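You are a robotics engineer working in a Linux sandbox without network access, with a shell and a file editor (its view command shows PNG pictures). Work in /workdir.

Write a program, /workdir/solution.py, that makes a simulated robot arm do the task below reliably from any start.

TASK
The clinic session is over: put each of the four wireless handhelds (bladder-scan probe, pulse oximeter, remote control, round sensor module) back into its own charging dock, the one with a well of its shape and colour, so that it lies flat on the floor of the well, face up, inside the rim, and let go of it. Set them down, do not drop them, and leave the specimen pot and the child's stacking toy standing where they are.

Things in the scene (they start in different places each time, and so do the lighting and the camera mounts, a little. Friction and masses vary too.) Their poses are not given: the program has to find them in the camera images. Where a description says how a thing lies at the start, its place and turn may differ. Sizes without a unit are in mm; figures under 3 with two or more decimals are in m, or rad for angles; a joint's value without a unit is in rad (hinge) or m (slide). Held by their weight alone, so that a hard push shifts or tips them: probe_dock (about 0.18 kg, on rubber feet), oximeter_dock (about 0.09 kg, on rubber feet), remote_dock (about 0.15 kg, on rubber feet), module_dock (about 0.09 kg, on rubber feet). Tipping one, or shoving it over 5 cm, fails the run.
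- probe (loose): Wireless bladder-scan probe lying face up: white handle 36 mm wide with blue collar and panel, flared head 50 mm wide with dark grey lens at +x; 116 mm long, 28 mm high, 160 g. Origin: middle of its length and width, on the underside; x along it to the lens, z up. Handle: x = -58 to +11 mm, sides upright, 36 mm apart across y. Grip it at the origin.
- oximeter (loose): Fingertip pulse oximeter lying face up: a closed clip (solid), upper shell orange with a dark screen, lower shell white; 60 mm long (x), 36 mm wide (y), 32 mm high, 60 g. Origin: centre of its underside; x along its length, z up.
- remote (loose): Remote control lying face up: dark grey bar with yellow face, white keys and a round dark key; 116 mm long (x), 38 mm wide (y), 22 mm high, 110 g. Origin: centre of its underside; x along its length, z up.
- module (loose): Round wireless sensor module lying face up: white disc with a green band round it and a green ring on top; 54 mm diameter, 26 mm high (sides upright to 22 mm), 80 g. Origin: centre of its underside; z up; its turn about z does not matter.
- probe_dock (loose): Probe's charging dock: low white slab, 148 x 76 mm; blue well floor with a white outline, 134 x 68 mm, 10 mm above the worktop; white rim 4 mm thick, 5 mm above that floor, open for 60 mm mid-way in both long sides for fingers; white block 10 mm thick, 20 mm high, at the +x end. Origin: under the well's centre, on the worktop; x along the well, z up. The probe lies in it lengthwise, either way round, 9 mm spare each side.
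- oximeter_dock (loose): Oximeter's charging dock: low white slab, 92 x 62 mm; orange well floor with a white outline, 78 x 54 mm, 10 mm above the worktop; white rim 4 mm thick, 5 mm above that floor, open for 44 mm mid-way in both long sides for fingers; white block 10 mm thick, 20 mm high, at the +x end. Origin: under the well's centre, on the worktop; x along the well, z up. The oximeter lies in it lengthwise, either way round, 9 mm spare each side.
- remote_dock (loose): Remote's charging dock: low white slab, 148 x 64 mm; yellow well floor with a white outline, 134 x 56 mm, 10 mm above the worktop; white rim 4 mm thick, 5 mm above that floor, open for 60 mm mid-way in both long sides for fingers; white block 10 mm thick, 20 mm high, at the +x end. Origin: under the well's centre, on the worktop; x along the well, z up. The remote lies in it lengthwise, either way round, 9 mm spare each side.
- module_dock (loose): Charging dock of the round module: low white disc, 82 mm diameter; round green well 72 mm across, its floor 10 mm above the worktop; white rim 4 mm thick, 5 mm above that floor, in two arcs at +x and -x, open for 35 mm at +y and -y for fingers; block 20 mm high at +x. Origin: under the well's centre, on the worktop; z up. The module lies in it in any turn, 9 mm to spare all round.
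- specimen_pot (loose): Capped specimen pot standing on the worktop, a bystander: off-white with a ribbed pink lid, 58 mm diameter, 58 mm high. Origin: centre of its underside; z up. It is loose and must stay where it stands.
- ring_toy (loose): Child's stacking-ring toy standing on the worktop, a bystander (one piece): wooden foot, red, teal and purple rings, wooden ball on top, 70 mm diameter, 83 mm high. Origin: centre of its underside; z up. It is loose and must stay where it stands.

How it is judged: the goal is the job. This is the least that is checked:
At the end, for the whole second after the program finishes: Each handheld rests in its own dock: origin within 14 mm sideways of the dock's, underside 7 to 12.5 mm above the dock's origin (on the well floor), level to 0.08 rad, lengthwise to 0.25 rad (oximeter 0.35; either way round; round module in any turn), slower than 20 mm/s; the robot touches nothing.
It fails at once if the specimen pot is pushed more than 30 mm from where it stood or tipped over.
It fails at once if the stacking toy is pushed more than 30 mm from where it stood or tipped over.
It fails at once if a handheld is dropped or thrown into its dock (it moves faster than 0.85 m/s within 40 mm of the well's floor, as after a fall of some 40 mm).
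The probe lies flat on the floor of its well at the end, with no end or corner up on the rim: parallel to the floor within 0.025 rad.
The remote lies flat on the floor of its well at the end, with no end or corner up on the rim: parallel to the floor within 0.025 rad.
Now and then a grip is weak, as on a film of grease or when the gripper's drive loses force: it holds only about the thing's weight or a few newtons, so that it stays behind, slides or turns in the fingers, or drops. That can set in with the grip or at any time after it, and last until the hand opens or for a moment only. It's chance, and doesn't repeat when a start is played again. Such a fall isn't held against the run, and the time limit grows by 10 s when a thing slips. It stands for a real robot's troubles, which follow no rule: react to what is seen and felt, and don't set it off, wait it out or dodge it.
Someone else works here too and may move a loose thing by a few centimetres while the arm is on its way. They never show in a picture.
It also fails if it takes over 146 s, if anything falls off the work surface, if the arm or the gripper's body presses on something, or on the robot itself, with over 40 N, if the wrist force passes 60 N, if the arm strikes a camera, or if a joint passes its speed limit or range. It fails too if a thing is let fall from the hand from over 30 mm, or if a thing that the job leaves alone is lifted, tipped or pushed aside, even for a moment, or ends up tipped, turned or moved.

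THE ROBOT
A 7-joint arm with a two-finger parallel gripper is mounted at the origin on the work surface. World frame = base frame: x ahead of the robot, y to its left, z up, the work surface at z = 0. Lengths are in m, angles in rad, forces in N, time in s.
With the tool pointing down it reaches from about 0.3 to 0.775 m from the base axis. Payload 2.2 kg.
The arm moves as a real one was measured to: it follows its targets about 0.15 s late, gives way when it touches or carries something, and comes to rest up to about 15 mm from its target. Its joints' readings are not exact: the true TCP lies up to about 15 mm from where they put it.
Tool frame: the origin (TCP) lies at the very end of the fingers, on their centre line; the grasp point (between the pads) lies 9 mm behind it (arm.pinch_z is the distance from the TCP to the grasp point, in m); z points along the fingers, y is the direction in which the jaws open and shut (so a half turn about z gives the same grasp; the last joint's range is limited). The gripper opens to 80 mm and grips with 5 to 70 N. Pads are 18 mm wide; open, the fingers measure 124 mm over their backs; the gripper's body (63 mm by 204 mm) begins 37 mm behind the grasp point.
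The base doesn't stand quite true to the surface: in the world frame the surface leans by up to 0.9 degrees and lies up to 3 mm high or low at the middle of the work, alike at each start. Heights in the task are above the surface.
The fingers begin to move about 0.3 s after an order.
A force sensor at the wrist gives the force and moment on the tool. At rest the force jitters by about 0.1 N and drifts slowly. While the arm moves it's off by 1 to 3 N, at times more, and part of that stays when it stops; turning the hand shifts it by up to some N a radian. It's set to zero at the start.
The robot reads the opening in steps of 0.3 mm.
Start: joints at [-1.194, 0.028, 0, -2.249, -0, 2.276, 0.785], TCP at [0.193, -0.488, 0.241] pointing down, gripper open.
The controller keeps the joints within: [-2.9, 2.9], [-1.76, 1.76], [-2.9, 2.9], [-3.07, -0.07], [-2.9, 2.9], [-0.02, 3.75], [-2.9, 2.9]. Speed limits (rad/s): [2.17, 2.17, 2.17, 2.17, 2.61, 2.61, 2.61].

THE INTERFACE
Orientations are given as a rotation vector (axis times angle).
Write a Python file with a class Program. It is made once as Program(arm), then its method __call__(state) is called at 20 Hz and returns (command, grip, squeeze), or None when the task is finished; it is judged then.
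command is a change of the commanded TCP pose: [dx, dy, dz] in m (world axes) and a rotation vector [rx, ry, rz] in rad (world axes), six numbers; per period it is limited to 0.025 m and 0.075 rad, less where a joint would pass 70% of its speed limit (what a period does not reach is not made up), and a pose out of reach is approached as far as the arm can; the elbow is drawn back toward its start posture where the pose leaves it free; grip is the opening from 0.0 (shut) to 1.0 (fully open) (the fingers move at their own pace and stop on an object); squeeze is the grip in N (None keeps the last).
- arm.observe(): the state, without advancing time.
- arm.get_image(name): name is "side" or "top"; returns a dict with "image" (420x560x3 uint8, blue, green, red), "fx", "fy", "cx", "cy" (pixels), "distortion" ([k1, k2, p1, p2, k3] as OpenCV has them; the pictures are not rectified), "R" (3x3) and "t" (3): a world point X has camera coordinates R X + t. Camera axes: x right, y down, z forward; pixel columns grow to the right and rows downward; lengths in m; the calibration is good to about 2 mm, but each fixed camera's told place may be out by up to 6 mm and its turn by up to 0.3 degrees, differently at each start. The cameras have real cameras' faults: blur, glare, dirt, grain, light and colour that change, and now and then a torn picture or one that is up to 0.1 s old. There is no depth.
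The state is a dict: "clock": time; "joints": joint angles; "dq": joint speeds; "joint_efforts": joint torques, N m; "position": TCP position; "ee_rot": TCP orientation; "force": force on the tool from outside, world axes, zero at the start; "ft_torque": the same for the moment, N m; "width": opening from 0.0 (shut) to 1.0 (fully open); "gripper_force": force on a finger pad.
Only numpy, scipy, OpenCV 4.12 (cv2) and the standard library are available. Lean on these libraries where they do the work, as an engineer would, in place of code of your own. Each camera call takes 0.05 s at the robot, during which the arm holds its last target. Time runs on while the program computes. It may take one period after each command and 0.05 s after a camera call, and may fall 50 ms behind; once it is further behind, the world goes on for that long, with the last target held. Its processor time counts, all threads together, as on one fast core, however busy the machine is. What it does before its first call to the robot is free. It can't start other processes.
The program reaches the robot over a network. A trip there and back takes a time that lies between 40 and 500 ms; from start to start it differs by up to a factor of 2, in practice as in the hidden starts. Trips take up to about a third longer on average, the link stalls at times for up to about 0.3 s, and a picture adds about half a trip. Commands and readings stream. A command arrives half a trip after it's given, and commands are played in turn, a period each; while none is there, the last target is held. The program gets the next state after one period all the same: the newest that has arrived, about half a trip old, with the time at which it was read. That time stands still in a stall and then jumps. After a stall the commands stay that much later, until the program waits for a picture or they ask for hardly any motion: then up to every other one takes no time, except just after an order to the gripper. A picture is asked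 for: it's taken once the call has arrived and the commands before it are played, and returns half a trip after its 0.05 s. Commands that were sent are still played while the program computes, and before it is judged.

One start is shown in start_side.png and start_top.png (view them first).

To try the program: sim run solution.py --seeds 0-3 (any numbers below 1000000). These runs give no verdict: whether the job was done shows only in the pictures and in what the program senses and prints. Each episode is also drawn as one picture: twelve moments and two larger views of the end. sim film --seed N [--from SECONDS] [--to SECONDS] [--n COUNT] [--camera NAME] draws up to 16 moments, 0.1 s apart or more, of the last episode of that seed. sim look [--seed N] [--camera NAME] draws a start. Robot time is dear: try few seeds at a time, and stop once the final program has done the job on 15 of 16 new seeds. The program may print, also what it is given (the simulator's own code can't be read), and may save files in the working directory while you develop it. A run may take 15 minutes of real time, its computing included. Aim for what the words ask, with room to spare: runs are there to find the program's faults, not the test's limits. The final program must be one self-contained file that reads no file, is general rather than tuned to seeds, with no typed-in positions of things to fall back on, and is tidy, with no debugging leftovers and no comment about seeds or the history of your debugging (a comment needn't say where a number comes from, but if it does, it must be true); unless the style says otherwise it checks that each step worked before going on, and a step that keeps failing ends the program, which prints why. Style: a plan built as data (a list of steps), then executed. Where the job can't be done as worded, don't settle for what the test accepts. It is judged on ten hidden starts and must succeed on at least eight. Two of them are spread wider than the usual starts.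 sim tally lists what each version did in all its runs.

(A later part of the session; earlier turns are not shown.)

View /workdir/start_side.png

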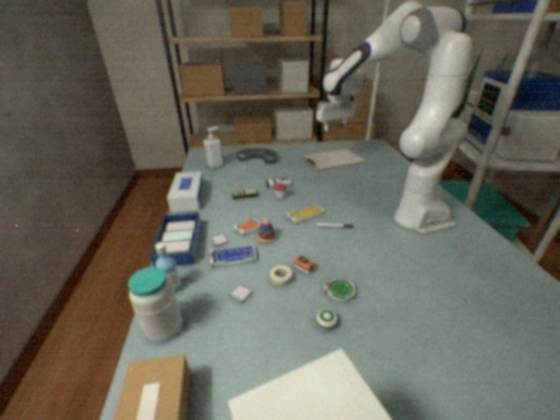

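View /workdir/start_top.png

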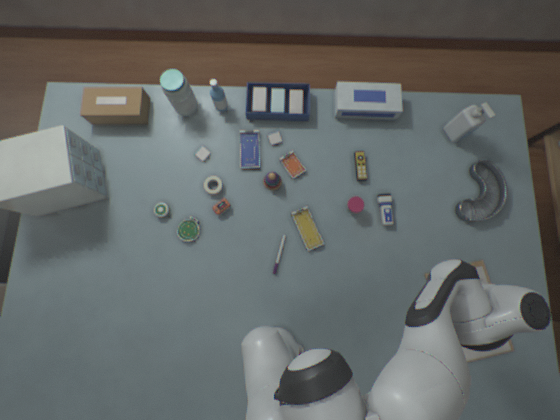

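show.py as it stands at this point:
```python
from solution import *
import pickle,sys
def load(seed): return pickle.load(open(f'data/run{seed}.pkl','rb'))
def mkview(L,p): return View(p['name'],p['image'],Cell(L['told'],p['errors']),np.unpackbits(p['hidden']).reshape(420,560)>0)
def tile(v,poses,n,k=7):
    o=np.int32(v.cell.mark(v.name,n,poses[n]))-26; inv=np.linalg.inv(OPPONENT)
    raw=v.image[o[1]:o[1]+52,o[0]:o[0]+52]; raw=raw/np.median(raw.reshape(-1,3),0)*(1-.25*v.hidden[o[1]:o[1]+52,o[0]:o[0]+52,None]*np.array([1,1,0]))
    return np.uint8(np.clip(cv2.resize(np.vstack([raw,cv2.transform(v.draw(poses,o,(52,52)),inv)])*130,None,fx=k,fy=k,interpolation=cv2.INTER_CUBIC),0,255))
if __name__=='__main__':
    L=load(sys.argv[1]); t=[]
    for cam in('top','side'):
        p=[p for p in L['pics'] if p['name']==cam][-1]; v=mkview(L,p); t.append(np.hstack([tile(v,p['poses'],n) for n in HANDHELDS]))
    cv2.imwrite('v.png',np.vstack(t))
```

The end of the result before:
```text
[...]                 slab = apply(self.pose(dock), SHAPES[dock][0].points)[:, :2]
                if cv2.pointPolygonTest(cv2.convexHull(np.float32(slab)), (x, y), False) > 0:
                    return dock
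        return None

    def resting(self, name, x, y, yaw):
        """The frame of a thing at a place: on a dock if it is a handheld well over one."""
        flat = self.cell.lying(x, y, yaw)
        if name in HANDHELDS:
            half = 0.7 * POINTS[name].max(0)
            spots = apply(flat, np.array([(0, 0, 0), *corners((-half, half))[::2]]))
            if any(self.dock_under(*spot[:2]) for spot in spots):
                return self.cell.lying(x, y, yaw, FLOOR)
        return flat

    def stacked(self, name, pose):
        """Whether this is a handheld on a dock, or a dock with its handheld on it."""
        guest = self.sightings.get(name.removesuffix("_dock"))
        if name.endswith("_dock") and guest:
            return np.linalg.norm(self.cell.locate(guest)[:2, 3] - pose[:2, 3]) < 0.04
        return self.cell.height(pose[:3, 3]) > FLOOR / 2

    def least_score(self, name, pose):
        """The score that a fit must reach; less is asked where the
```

```bash
cd /workdir; for a in "14 {'probe':1.3,'oximeter':1.5}" "15 {'remote':1.0,'module':1.0}"; do set -- $a; (cat solution.py devtail.py; sed "s/INJ$/$2/" inj2.py) > devi.py; sim run devi.py --seeds $1 | grep -vE "gap_below|touch|miss|cal |printed|1 run" | head -50; mv data/last.pkl data/runj$1.pkl; done
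```

```text
seed 14: ran (129.23 s, 5.6 s of it while the program computed)
  peaks (forces smoothed over 0.04 s; joint_speed as a share of its limit): {'wrist_N': 14.74, 'joint_speed': 0.64}
       5.7 grasp probe [ 0.36 -0.4 ] [0. 0. 8.] -0.0 margin 41
       9.0     lower True dz 0.6 err [ 0.  1.  4. -4. -9.]
    14.4 s: carry probe failed: it slipped out of the fingers
      17.2     changed [('probe', [-50.0, -49.0], 0.73, '')] cpu 0.22
      17.7     docked probe room -304.3 [ -97.8 -305.9] 0.262 0.73 0.87
      20.2 grasp probe [ 0.38 -0.06] [-0. -0.  8.] -0.0 margin 200
      24.1     lower True dz -1.1 err [ -1.   0.   1.  -0. -13.]
      30.1 set_down probe [ 0.57  0.2  -0.02  0.  ] margin 24
      33.1     lower True dz -0.2 err [ 0. -0. -2.  4.  8.]
      37.2     changed [('probe', [-1.0, -1.0], 0.72, '')] cpu 0.12
      37.6     docked probe room 7.8 [-1.1 -0.9] 0.004 0.71 0.7
      40.5 grasp module [0.5 0.4] [-0. -0.  7.] 0.0 margin 72
      43.7     lower True dz 0.2 err [-1.  0.  4.  5. -7.]
      50.8 set_down module [ 0.57 -0.1  -0.01 -0.  ] margin 200
      54.1     lower True dz -3.7 err [ 1. -0.  1.  5.  0.]
      58.4     changed [('module', [5.0, 1.0], 0.44, '')] cpu 0.06
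      58.7     docked module room 6.5 [ 2.4 -0.6] -0.0 0.43 0.53
      60.8 grasp oximeter [ 0.56 -0.23] [-0. -0.  9.] -0.0 margin 60
      64.1     lower True dz -1.1 err [-1.  0.  1.  0. -2.]
    69.3 s: carry oximeter failed: it slipped out of the fingers
      73.1     changed [('oximeter', [56.0, -85.0], 0.77, '')] cpu 1.16
      74.1     docked oximeter room -122.8 [ 126.9 -115.2] -1.188 0.77 0.95
      77.2 grasp oximeter [0.47 0.17] [ 8. -0. 16.] 0.0 margin 102
      79.2     lower False dz 13.4 err [  1.   0.  -3.  -5. -12.]
    82.2 s: grasp oximeter failed: the fingers closed to 43 mm
      85.7     changed [('oximeter', [-0.0, 5.0], 0.91, ''), ('remote', [-4.0, -10.0], 0.81, '')] cpu 0.40
      86.2     docked oximeter room -117.0 [ 126.3 -109.9] -1.257 0.9 0.95
      88.4 grasp oximeter [0.47 0.17] [ 8. -0. 16.] -0.0 margin 100
      90.6     lower True dz 5.9 err [1. 0. 1. 0. 0.]
      97.1     changed [('remote', [3.0, -3.0], 0.88, '')] cpu 0.08
      97.7 set_down oximeter [ 0.37  0.3   0.01 -0.  ] margin 200
     100.1     lower True dz 1.0 err [  0.   1.  -1.  -6. -12.]
     103.9     changed [('oximeter', [-1.0, 0.0], 0.7, '')] cpu 0.14
     104.4     docked oximeter room 7.7 [-1.1 -0.3] 0.011 0.71 0.87
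     107.2 grasp remote [0.39 0.15] [-0. -0.  6.] -0.0 margin 200
     109.9     lower True dz -0.1 err [-1. -0. -2. -0. -0.]
     119.2 set_down remote [ 0.54 -0.43  0.01  0.13] margin 16
     121.8     lower True dz 2.1 err [ 1. -2.  4.  3.  0.]
     126.2     changed [('remote', [2.0, 1.0], 0.51, '')] cpu 0.11
     126.6     docked remote room 7.1 [1.9 1.4] 0.002 0.5 0.86
     127.6     docked probe room 8.3 [-0.7 -0.7] 0.0 0.74 0.73
     127.6     docked oximeter room 7.7 [-1.1 -0.4] 0.011 0.76 0.9
     127.6     docked remote room 7.0 [1.9 1.5] 0.007 0.51 0.85
     127.6     docked module room 7.0 [ 2.  -0.3] -0.0 0.44 0.53
    127.6 s: all four handhelds are in their docks.
seed 14 drawn, picture: /workdir/pics/film_35_14.png
seed 15: ran (102.67 s, 13.56 s of it while the program computed)
  peaks (forces smoothed over 0.04 s; joint_speed as a share of its limit): {'wrist_N': 11.82, 'joint_speed': 0.55}
       7.6 grasp remote [ 0.45 -0.21] [0. 0. 6.] 0.0 margin 200
      11.2     lower True dz -0.3 err [ 1. -1.  1.  1.  9.]
    16.5 s: carry remote failed: it slipped out of the fingers
      20.3     changed [('remote', [3.0, -35.0], 0.83, '')] cpu 0.46
      20.8     docked remote room -92.6 [ -0.2 -72.1] -0.602 0.83 0.92
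      23.0     side doubts remote 0.34 1.0 [ 1.4 -0.7]
      27.0     side doubts remote 0.33 1.0 [ 1.5 -0.7]
      27.2 grasp remote [ 0.51 -0.08] [-8.  0.  6.] 0.0 margin 27
      30.5     lower True dz -0.2 err [-1. -0. -3.  1.  2.]
      35.9 set_down remote [ 0.5  -0.01 -0.01  0.  ] margin 73
      39.6     lower True dz -2.0 err [  2.   1.   5.   9. -12.]
      43.8     changed [('remote', [1.0, 1.0], 0.4, '')] cpu 0.12
      44.1     docked remote room 8.0 [-0.5  0.1] 0.014 0.4 0.85
      46.2 grasp module [0.51 0.17] [-0.  0.  7.] 0.0 margin 87
      49.4     lower True dz -0.5 err [-0. -0. -1. -0.  3.]
    53.8 s: carry module failed: it slipped out of the fingers
      56.4     changed [('module', [0.0, 0.0], 0.0, 'LOST')] cpu 0.32
      56.8     changed [('module', [0.0, 0.0], 0.0, 'LOST')] cpu 0.24
      57.3     changed [('module', [0.0, 0.0], 0.0, 'LOST')] cpu 0.24
      59.2     changed [('module', [0.0, 0.0], 0.0, 'LOST')] cpu 0.22
      59.7     changed [('module', [0.0, 0.0], 0.0, 'LOST')] cpu 0.22
      60.1     changed [('module', [0.0, 0.0], 0.0, 'LOST')] cpu 0.20
      62.0     changed [('module', [0.0, 0.0], 0.0, 'LOST')] cpu 0.36
      62.5     changed [('module', [0.0, 0.0], 0.0, 'LOST')] cpu 0.33
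      62.9     changed [('module', [0.0, 0.0], 0.0, 'LOST')] cpu 0.32
      67.2     changed [('module', [0.0, 0.0], 0.0, 'LOST')] cpu 0.34
      67.7     changed [('module', [0.0, 0.0], 0.0, 'LOST')] cpu 0.21
      68.1     changed [('module', [0.0, 0.0], 0.0, 'LOST')] cpu 0.30
    68.1 s: recover module failed: cannot see module
      69.2     changed [('module', [0.0, 0.0], 0.0, 'LOST')] cpu 0.34
      69.7     changed [('module', [0.0, 0.0], 0.0, 'LOST')] cpu 0.32
      70.1     changed [('module', [0.0, 0.0], 0.0, 'LOST')] cpu 0.23
      71.9     changed [('module', [0.0, 0.0], 0.0, 'LOST')] cpu 0.22
      72.3     changed [('module', [0.0, 0.0], 0.0, 'LOST')] cpu 0.36
      72.7     changed [('module', [0.0, 0.0], 0.0, 'LOST')] cpu 0.35
      74.7     changed [('module', [0.0, 0.0], 0.0, 'LOST')] cpu 0.22
      75.2     changed [('module', [0.0, 0.0], 0.0, 'LOST')] cpu 0.37
      75.7     changed [('module', [0.0, 0.0], 0.0, 'LOST')] cpu 0.31
      78.9     changed [('module', [0.0, 0.0], 0.0, 'LOST')] cpu 0.27
      79.4     changed [('module', [0.0, 0.0], 0.0, 'LOST')] cpu 0.36
      80.0     changed [('module', [0.0, 0.0], 0.0, 'LOST')] cpu 0.39
    80.0 s: recover module failed: cannot see module
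      81.1     changed [('module', [0.0, 0.0], 0.0, 'LOST')] cpu 0.25
      81.5     changed [('module', [0.0, 0.0], 0.0, 'LOST')] cpu 0.40
      82.1     changed [('module', [0.0, 0.0], 0.0, 'LOST')] cpu 0.39
      84.1     changed [('module', [0.0, 0.0], 0.0, 'LOST')] cpu 0.37
      84.6     changed [('module', [0.0, 0.0], 0.0, 'LOST')] cpu 0.22
      85.0     changed [('module', [0.0, 0.0], 0.0, 'LOST')] cpu 0.34
```

```bash
cd /workdir; python3 - <<'E'
from show import *
rows=[]
for s,n,T in(('j14','oximeter',74.2),('j15','module',57.4),('j15','remote',23.1)):
    L=load(s); r=[]
    for cam in('top','side'):
        p=[p for p in L['pics'] if p['name']==cam and p['st']['clock']<T][-1]; v=mkview(L,p); uv=v.cell.mark(cam,n,p['poses'][n])
        r.append(cv2.warpAffine(p['image'],np.array([[4,0,400-4*uv[0]],[0,4,220-4*uv[1]]]),(800,440),flags=cv2.INTER_CUBIC))
    rows.append(np.hstack(r))
cv2.imwrite('v.png',np.vstack(rows))
for s in load('j15')['states']:
    if 52<s['clock']<54.2: print(round(s['clock'],2),(s['position']*1e3).round(),round(s['width']*80))
for s in load('j14')['states']:
    if 50.8<s['clock']<55: print(round(s['clock'],2),(s['position']*1e3).round(1),(s['target'][:3]*1e3).round(1),s['force'].round(1))
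E
```

View /workdir/v.png

```text
52.02 [517. 168.  46.] 53
52.08 [516. 167.  51.] 53
52.12 [516. 167.  55.] 53
52.17 [517. 167.  61.] 53
52.23 [517. 167.  65.] 53
52.27 [518. 168.  69.] 53
52.3 [518. 168.  71.] 53
52.38 [517. 167.  74.] 53
52.42 [518. 167.  75.] 53
52.48 [518. 167.  77.] 53
52.52 [518. 165.  77.] 53
52.58 [518. 162.  77.] 53
52.62 [518. 157.  76.] 53
52.67 [516. 151.  74.] 53
52.72 [514. 144.  73.] 53
52.77 [511. 134.  72.] 53
52.78 [510. 130.  72.] 53
52.88 [504. 108.  71.] 53
52.92 [501.  97.  72.] 53
52.98 [497.  83.  73.] 53
52.99 [495.  79.  73.] 53
53.03 [493.  70.  73.] 53
53.12 [489.  51.  75.] 53
53.17 [487.  43.  75.] 53
53.23 [487.  32.  76.] 53
53.27 [487.  22.  77.] 53
53.33 [488.  13.  77.] 53
53.33 [489.  11.  77.] 53
53.41 [491.  -4.  79.] 53
53.48 [496. -17.  81.] 54
53.52 [501. -27.  84.] 58
53.58 [508. -38.  86.] 62
53.61 [513. -45.  87.] 62
53.66 [521. -57.  88.] 59
53.73 [533. -72.  89.] 54
53.74 [536. -76.  89.] 52
53.81 [548. -93.  89.] 46
53.85 [ 557. -104.   89.] 42
53.92 [ 570. -123.   89.] 35
53.96 [ 578. -135.   88.] 31
54.02 [ 590. -152.   88.] 24
54.08 [ 599. -166.   86.] 19
54.12 [ 603. -171.   85.] 15
54.17 [ 606. -177.   82.] 10
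50.81 [576.6 -99.4 129.3] [573.8 -97.9 119.2] [ 0.1 -0.  -1.1]
50.88 [576.6 -99.4 129.3] [573.8 -97.9 117. ] [ 0.  -0.  -1.1]
50.93 [576.6 -99.4 129.3] [573.8 -97.9 114. ] [ 0.  -0.1 -1.1]
50.98 [576.6 -99.4 129.3] [573.8 -97.9 110.2] [ 0.1 -0.  -1.1]
51.0 [576.6 -99.4 129.3] [573.8 -97.9 105.7] [ 0.   0.  -1.1]
51.05 [576.9 -99.4 129.5] [573.8 -97.9 100.5] [-0.6  0.2 -1.9]
51.12 [579.1 -99.7 131.1] [573.8 -97.9  95. ] [ 0.3 -0.  -0.7]
51.18 [ 581.4 -100.2  132.1] [573.8 -97.9  89.5] [ 0.3  0.2 -0.2]
51.22 [ 582.3 -100.5  131.9] [573.8 -97.9  84. ] [0.1 0.1 0.2]
51.27 [ 583.  -101.   130.6] [573.8 -97.9  78.5] [ 0.3 -0.3  0.3]
51.33 [ 583.  -101.6  126.6] [573.8 -97.9  73. ] [ 0.4 -0.2  0. ]
51.39 [ 582.4 -102.   121.6] [573.8 -97.9  67.5] [ 0.1 -0.3 -1.4]
51.43 [ 581.9 -102.2  117.4] [573.8 -97.9  62. ] [ 0.  -0.2 -0.6]
51.48 [ 581.3 -102.5  112.7] [573.8 -97.9  56.7] [-0.2 -0.1 -1.1]
51.53 [ 580.3 -102.7  105.9] [573.8 -97.9  52.2] [-0.   0.1 -1.8]
51.58 [ 579.9 -103.   100.9] [573.8 -97.9  48.2] [ 0.1 -0.4 -1.4]
51.62 [ 579.4 -103.3   94.9] [573.8 -97.9  44.8] [-0.3 -0.9 -1.3]
51.68 [ 578.7 -103.5   88. ] [573.8 -97.9  41.8] [-0.1  0.3 -0.6]
51.72 [ 578.3 -103.7   84.2] [573.8 -97.9  39.2] [-0.2  0.2 -0.8]
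51.77 [ 577.7 -103.8   78.5] [573.8 -97.9  36.9] [-0.4  0.1 -1. ]
51.84 [ 576.8 -103.9   70.5] [573.8 -97.9  34.9] [ 0.6 -0.1 -0.9]
51.89 [ 576.2 -103.9   65.5] [573.8 -97.9  33.2] [-0.6  0.2 -1.1]
51.92 [ 575.9 -103.9   62.5] [573.8 -97.9  31.7] [-0.3  0.3 -1.1]
51.97 [ 575.6 -104.    59. ] [573.8 -97.9  30.4] [-0.2 -0.  -1.5]
52.02 [ 575.3 -104.    54.8] [573.8 -97.9  29.3] [-0.4 -0.2 -1.7]
52.08 [ 575.1 -104.    52.1] [573.8 -97.9  28.3] [ 0.2 -0.3 -1.5]
52.12 [ 575.1 -104.    50.3] [573.8 -97.9  27.4] [-0.1  0.1 -1.2]
52.18 [ 575.1 -104.    48. ] [573.8 -97.9  26.7] [-0.2 -0.  -1.1]
52.23 [ 575.1 -104.    46.5] [573.8 -97.9  25.9] [-0.  -0.3 -1.1]
52.28 [ 575.1 -104.    45.1] [573.8 -97.9  25.2] [ 0.4 -0.  -0.7]
52.33 [ 575.1 -103.9   44. ] [573.8 -97.9  24.4] [ 0.2 -0.1 -0.5]
52.36 [ 575.1 -103.9   43.1] [573.8 -97.9  23.7] [-0.2  0.2 -0.6]
52.4 [ 575.1 -103.9   42. ] [573.8 -97.9  22.9] [ 0.4  0.2 -0.7]
52.48 [ 575.1 -103.8   40.1] [573.8 -97.9  22.2] [ 0.  -0.1 -0.9]
52.5 [ 575.2 -103.8   39.8] [573.8 -97.9  21.4] [-0.1 -0.2 -0.8]
52.55 [ 575.2 -103.8   38.9] [573.8 -97.9  20.7] [-0.1 -0.1 -0.8]
52.63 [ 575.4 -103.8   37.6] [573.8 -97.9  19.9] [ 0.1  0.5 -0.8]
52.67 [ 575.5 -103.7   37. ] [573.8 -97.9  19.2] [ 0.2  0.1 -0.8]
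52.72 [ 575.5 -103.7   36.5] [573.8 -97.9  18.4] [ 0.   0.1 -0.7]
52.75 [ 575.6 -103.7   36.1] [573.8 -97.9  17.7] [-0.3 -0.  -0.9]
52.82 [ 575.7 -103.7   35.2] [573.8 -97.9  16.9] [ 0.  -0.1 -1. ]
52.88 [ 575.8 -103.7   34.2] [573.8 -97.9  16.2] [-0.3 -0.4 -0.6]
52.93 [ 575.8 -103.7   33.5] [573.8 -97.9  15.4] [-0.  -0.2 -0.7]
52.98 [ 575.8 -103.6   32.7] [573.8 -97.9  14.7] [-0.1  0.  -0.7]
53.0 [ 575.8 -103.6   32.4] [573.8 -97.9  13.9] [-0.1  0.1 -0.6]
53.03 [ 575.7 -103.6   31.9] [573.8 -97.9  13.2] [ 0.  -0.2 -0.7]
53.13 [ 575.6 -103.6   30.4] [573.8 -97.9  12.4] [-0.1 -0.2 -0.8]
53.17 [ 575.6 -103.5   29.7] [573.8 -97.9  11.7] [ 0.1 -0.1 -0.8]
53.23 [ 575.5 -103.5   28.9] [573.8 -97.9  10.9] [ 0.1  0.1 -0.8]
53.28 [ 575.4 -103.5   28.1] [573.8 -97.9  10.2] [-0.4  0.  -0.6]
53.33 [ 575.4 -103.5   27.5] [573.8 -97.9   9.4] [-0.2  0.1 -0.9]
53.37 [ 575.3 -103.5   26.9] [573.8 -97.9   8.7] [-0.1 -0.3 -1. ]
53.42 [ 575.2 -103.4   26.2] [573.8 -97.9   7.9] [-0.2 -0.  -1. ]
53.47 [ 575.  -103.4   25.5] [573.8 -97.9   7.2] [-0.2 -0.1 -0.8]
53.54 [ 574.8 -103.4   24.4] [573.8 -97.9   6.4] [-0.1  0.1 -0.9]
53.58 [ 574.7 -103.4   23.8] [573.8 -97.9   5.7] [-0.2 -0.1 -0.8]
53.63 [ 574.6 -103.3   23.1] [573.8 -97.9   4.9] [ 0.   0.  -1.2]
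53.68 [ 574.4 -103.3   22.3] [573.8 -97.9   4.2] [ 0.1 -0.  -0.8]
53.73 [ 574.5 -103.3   21.9] [573.8 -97.9   3.4] [-0.4 -0.1  0.9]
53.77 [ 574.6 -103.3   21.7] [573.8 -97.9   2.7] [-0.1  0.2  0.8]
53.83 [ 574.6 -103.3   21.6] [573.8 -97.9   1.9] [ 0.1 -0.   0.3]
53.88 [ 574.5 -103.3   21.2] [573.8 -97.9   1.2] [0.2 0.1 1.1]
53.92 [ 574.5 -103.3   20.9] [ 5.738e+02 -9.790e+01  4.000e-01] [0.2 0.1 1.3]
53.98 [ 574.5 -103.3   20.5] [ 5.738e+02 -9.790e+01 -3.000e-01] [0.  0.2 1.4]
54.04 [ 574.4 -103.4   19.8] [573.8 -97.9  10.3] [ 0.4 -0.3  1.5]
54.07 [ 574.4 -103.4   19.5] [573.8 -97.9  10.3] [ 0.5 -0.2  1.5]
54.09 [ 574.3 -103.4   19.2] [573.8 -97.9  10.3] [ 0.3 -0.2  1.3]
54.14 [ 574.2 -103.4   18.5] [573.8 -97.9  10.3] [ 0.2 -0.4  1.4]
54.22 [ 574.  -103.5   17.3] [573.8 -97.9  10.3] [ 0.2 -0.4  1.5]
54.27 [ 573.8 -103.6   16.6] [573.8 -97.9  10.3] [ 0.3 -0.3  1.2]
54.33 [ 573.7 -103.7   15.8] [573.8 -97.9  10.3] [ 0.1 -0.2  0.7]
54.38 [ 574.  -103.7   15.8] [573.8 -97.9  10.3] [-0.9 -0.  -1. ]
54.42 [ 575.1 -103.8   16.4] [573.8 -97.9  10.3] [-0.3 -0.2 -1.1]
54.48 [ 576.2 -103.8   17.2] [573.8 -97.9  10.3] [ 0.1 -0.  -0.8]
54.52 [ 577.  -103.8   17.6] [573.8 -97.9  10.3] [ 0.2 -0.2 -0.9]
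54.57 [ 577.4 -103.8   17.9] [573.8 -97.9  10.3] [ 0.1 -0.  -0.8]
54.62 [ 577.4 -103.7   17.9] [573.8 -97.9  10.3] [-0.2  0.  -1.1]
54.67 [ 577.4 -103.8   17.9] [573.8 -97.9  10.3] [ 0.  -0.  -0.9]
54.73 [ 577.4 -103.8   17.9] [573.8 -97.9  10.3] [-0.1  0.1 -1.2]
54.78 [ 577.4 -103.9   17.9] [573.8 -97.9  10.3] [-0.2 -0.1 -1.1]
54.83 [ 577.4 -103.9   17.9] [573.8 -97.9  10.3] [-0.1 -0.1 -1. ]
54.88 [ 577.4 -103.9   17.9] [573.8 -97.9  10.3] [-0.1 -0.  -0.1]
54.92 [ 577.5 -103.9   18. ] [573.8 -97.9  10.3] [-0.  -0.  -0.3]
54.98 [ 577.5 -103.9   18. ] [573.8 -97.9  10.3] [ 0.   0.1 -0.2]
54.98 [ 577.5 -103.9   18. ] [573.8 -97.9  10.3] [-0.   0.  -0.2]
54.98 [ 577.5 -103.9   18. ] [573.8 -97.9  10.3] [-0.   0.  -0.2]
54.98 [ 577.5 -103.9   18. ] [573.8 -97.9  10.3] [-0.   0.  -0.2]
```

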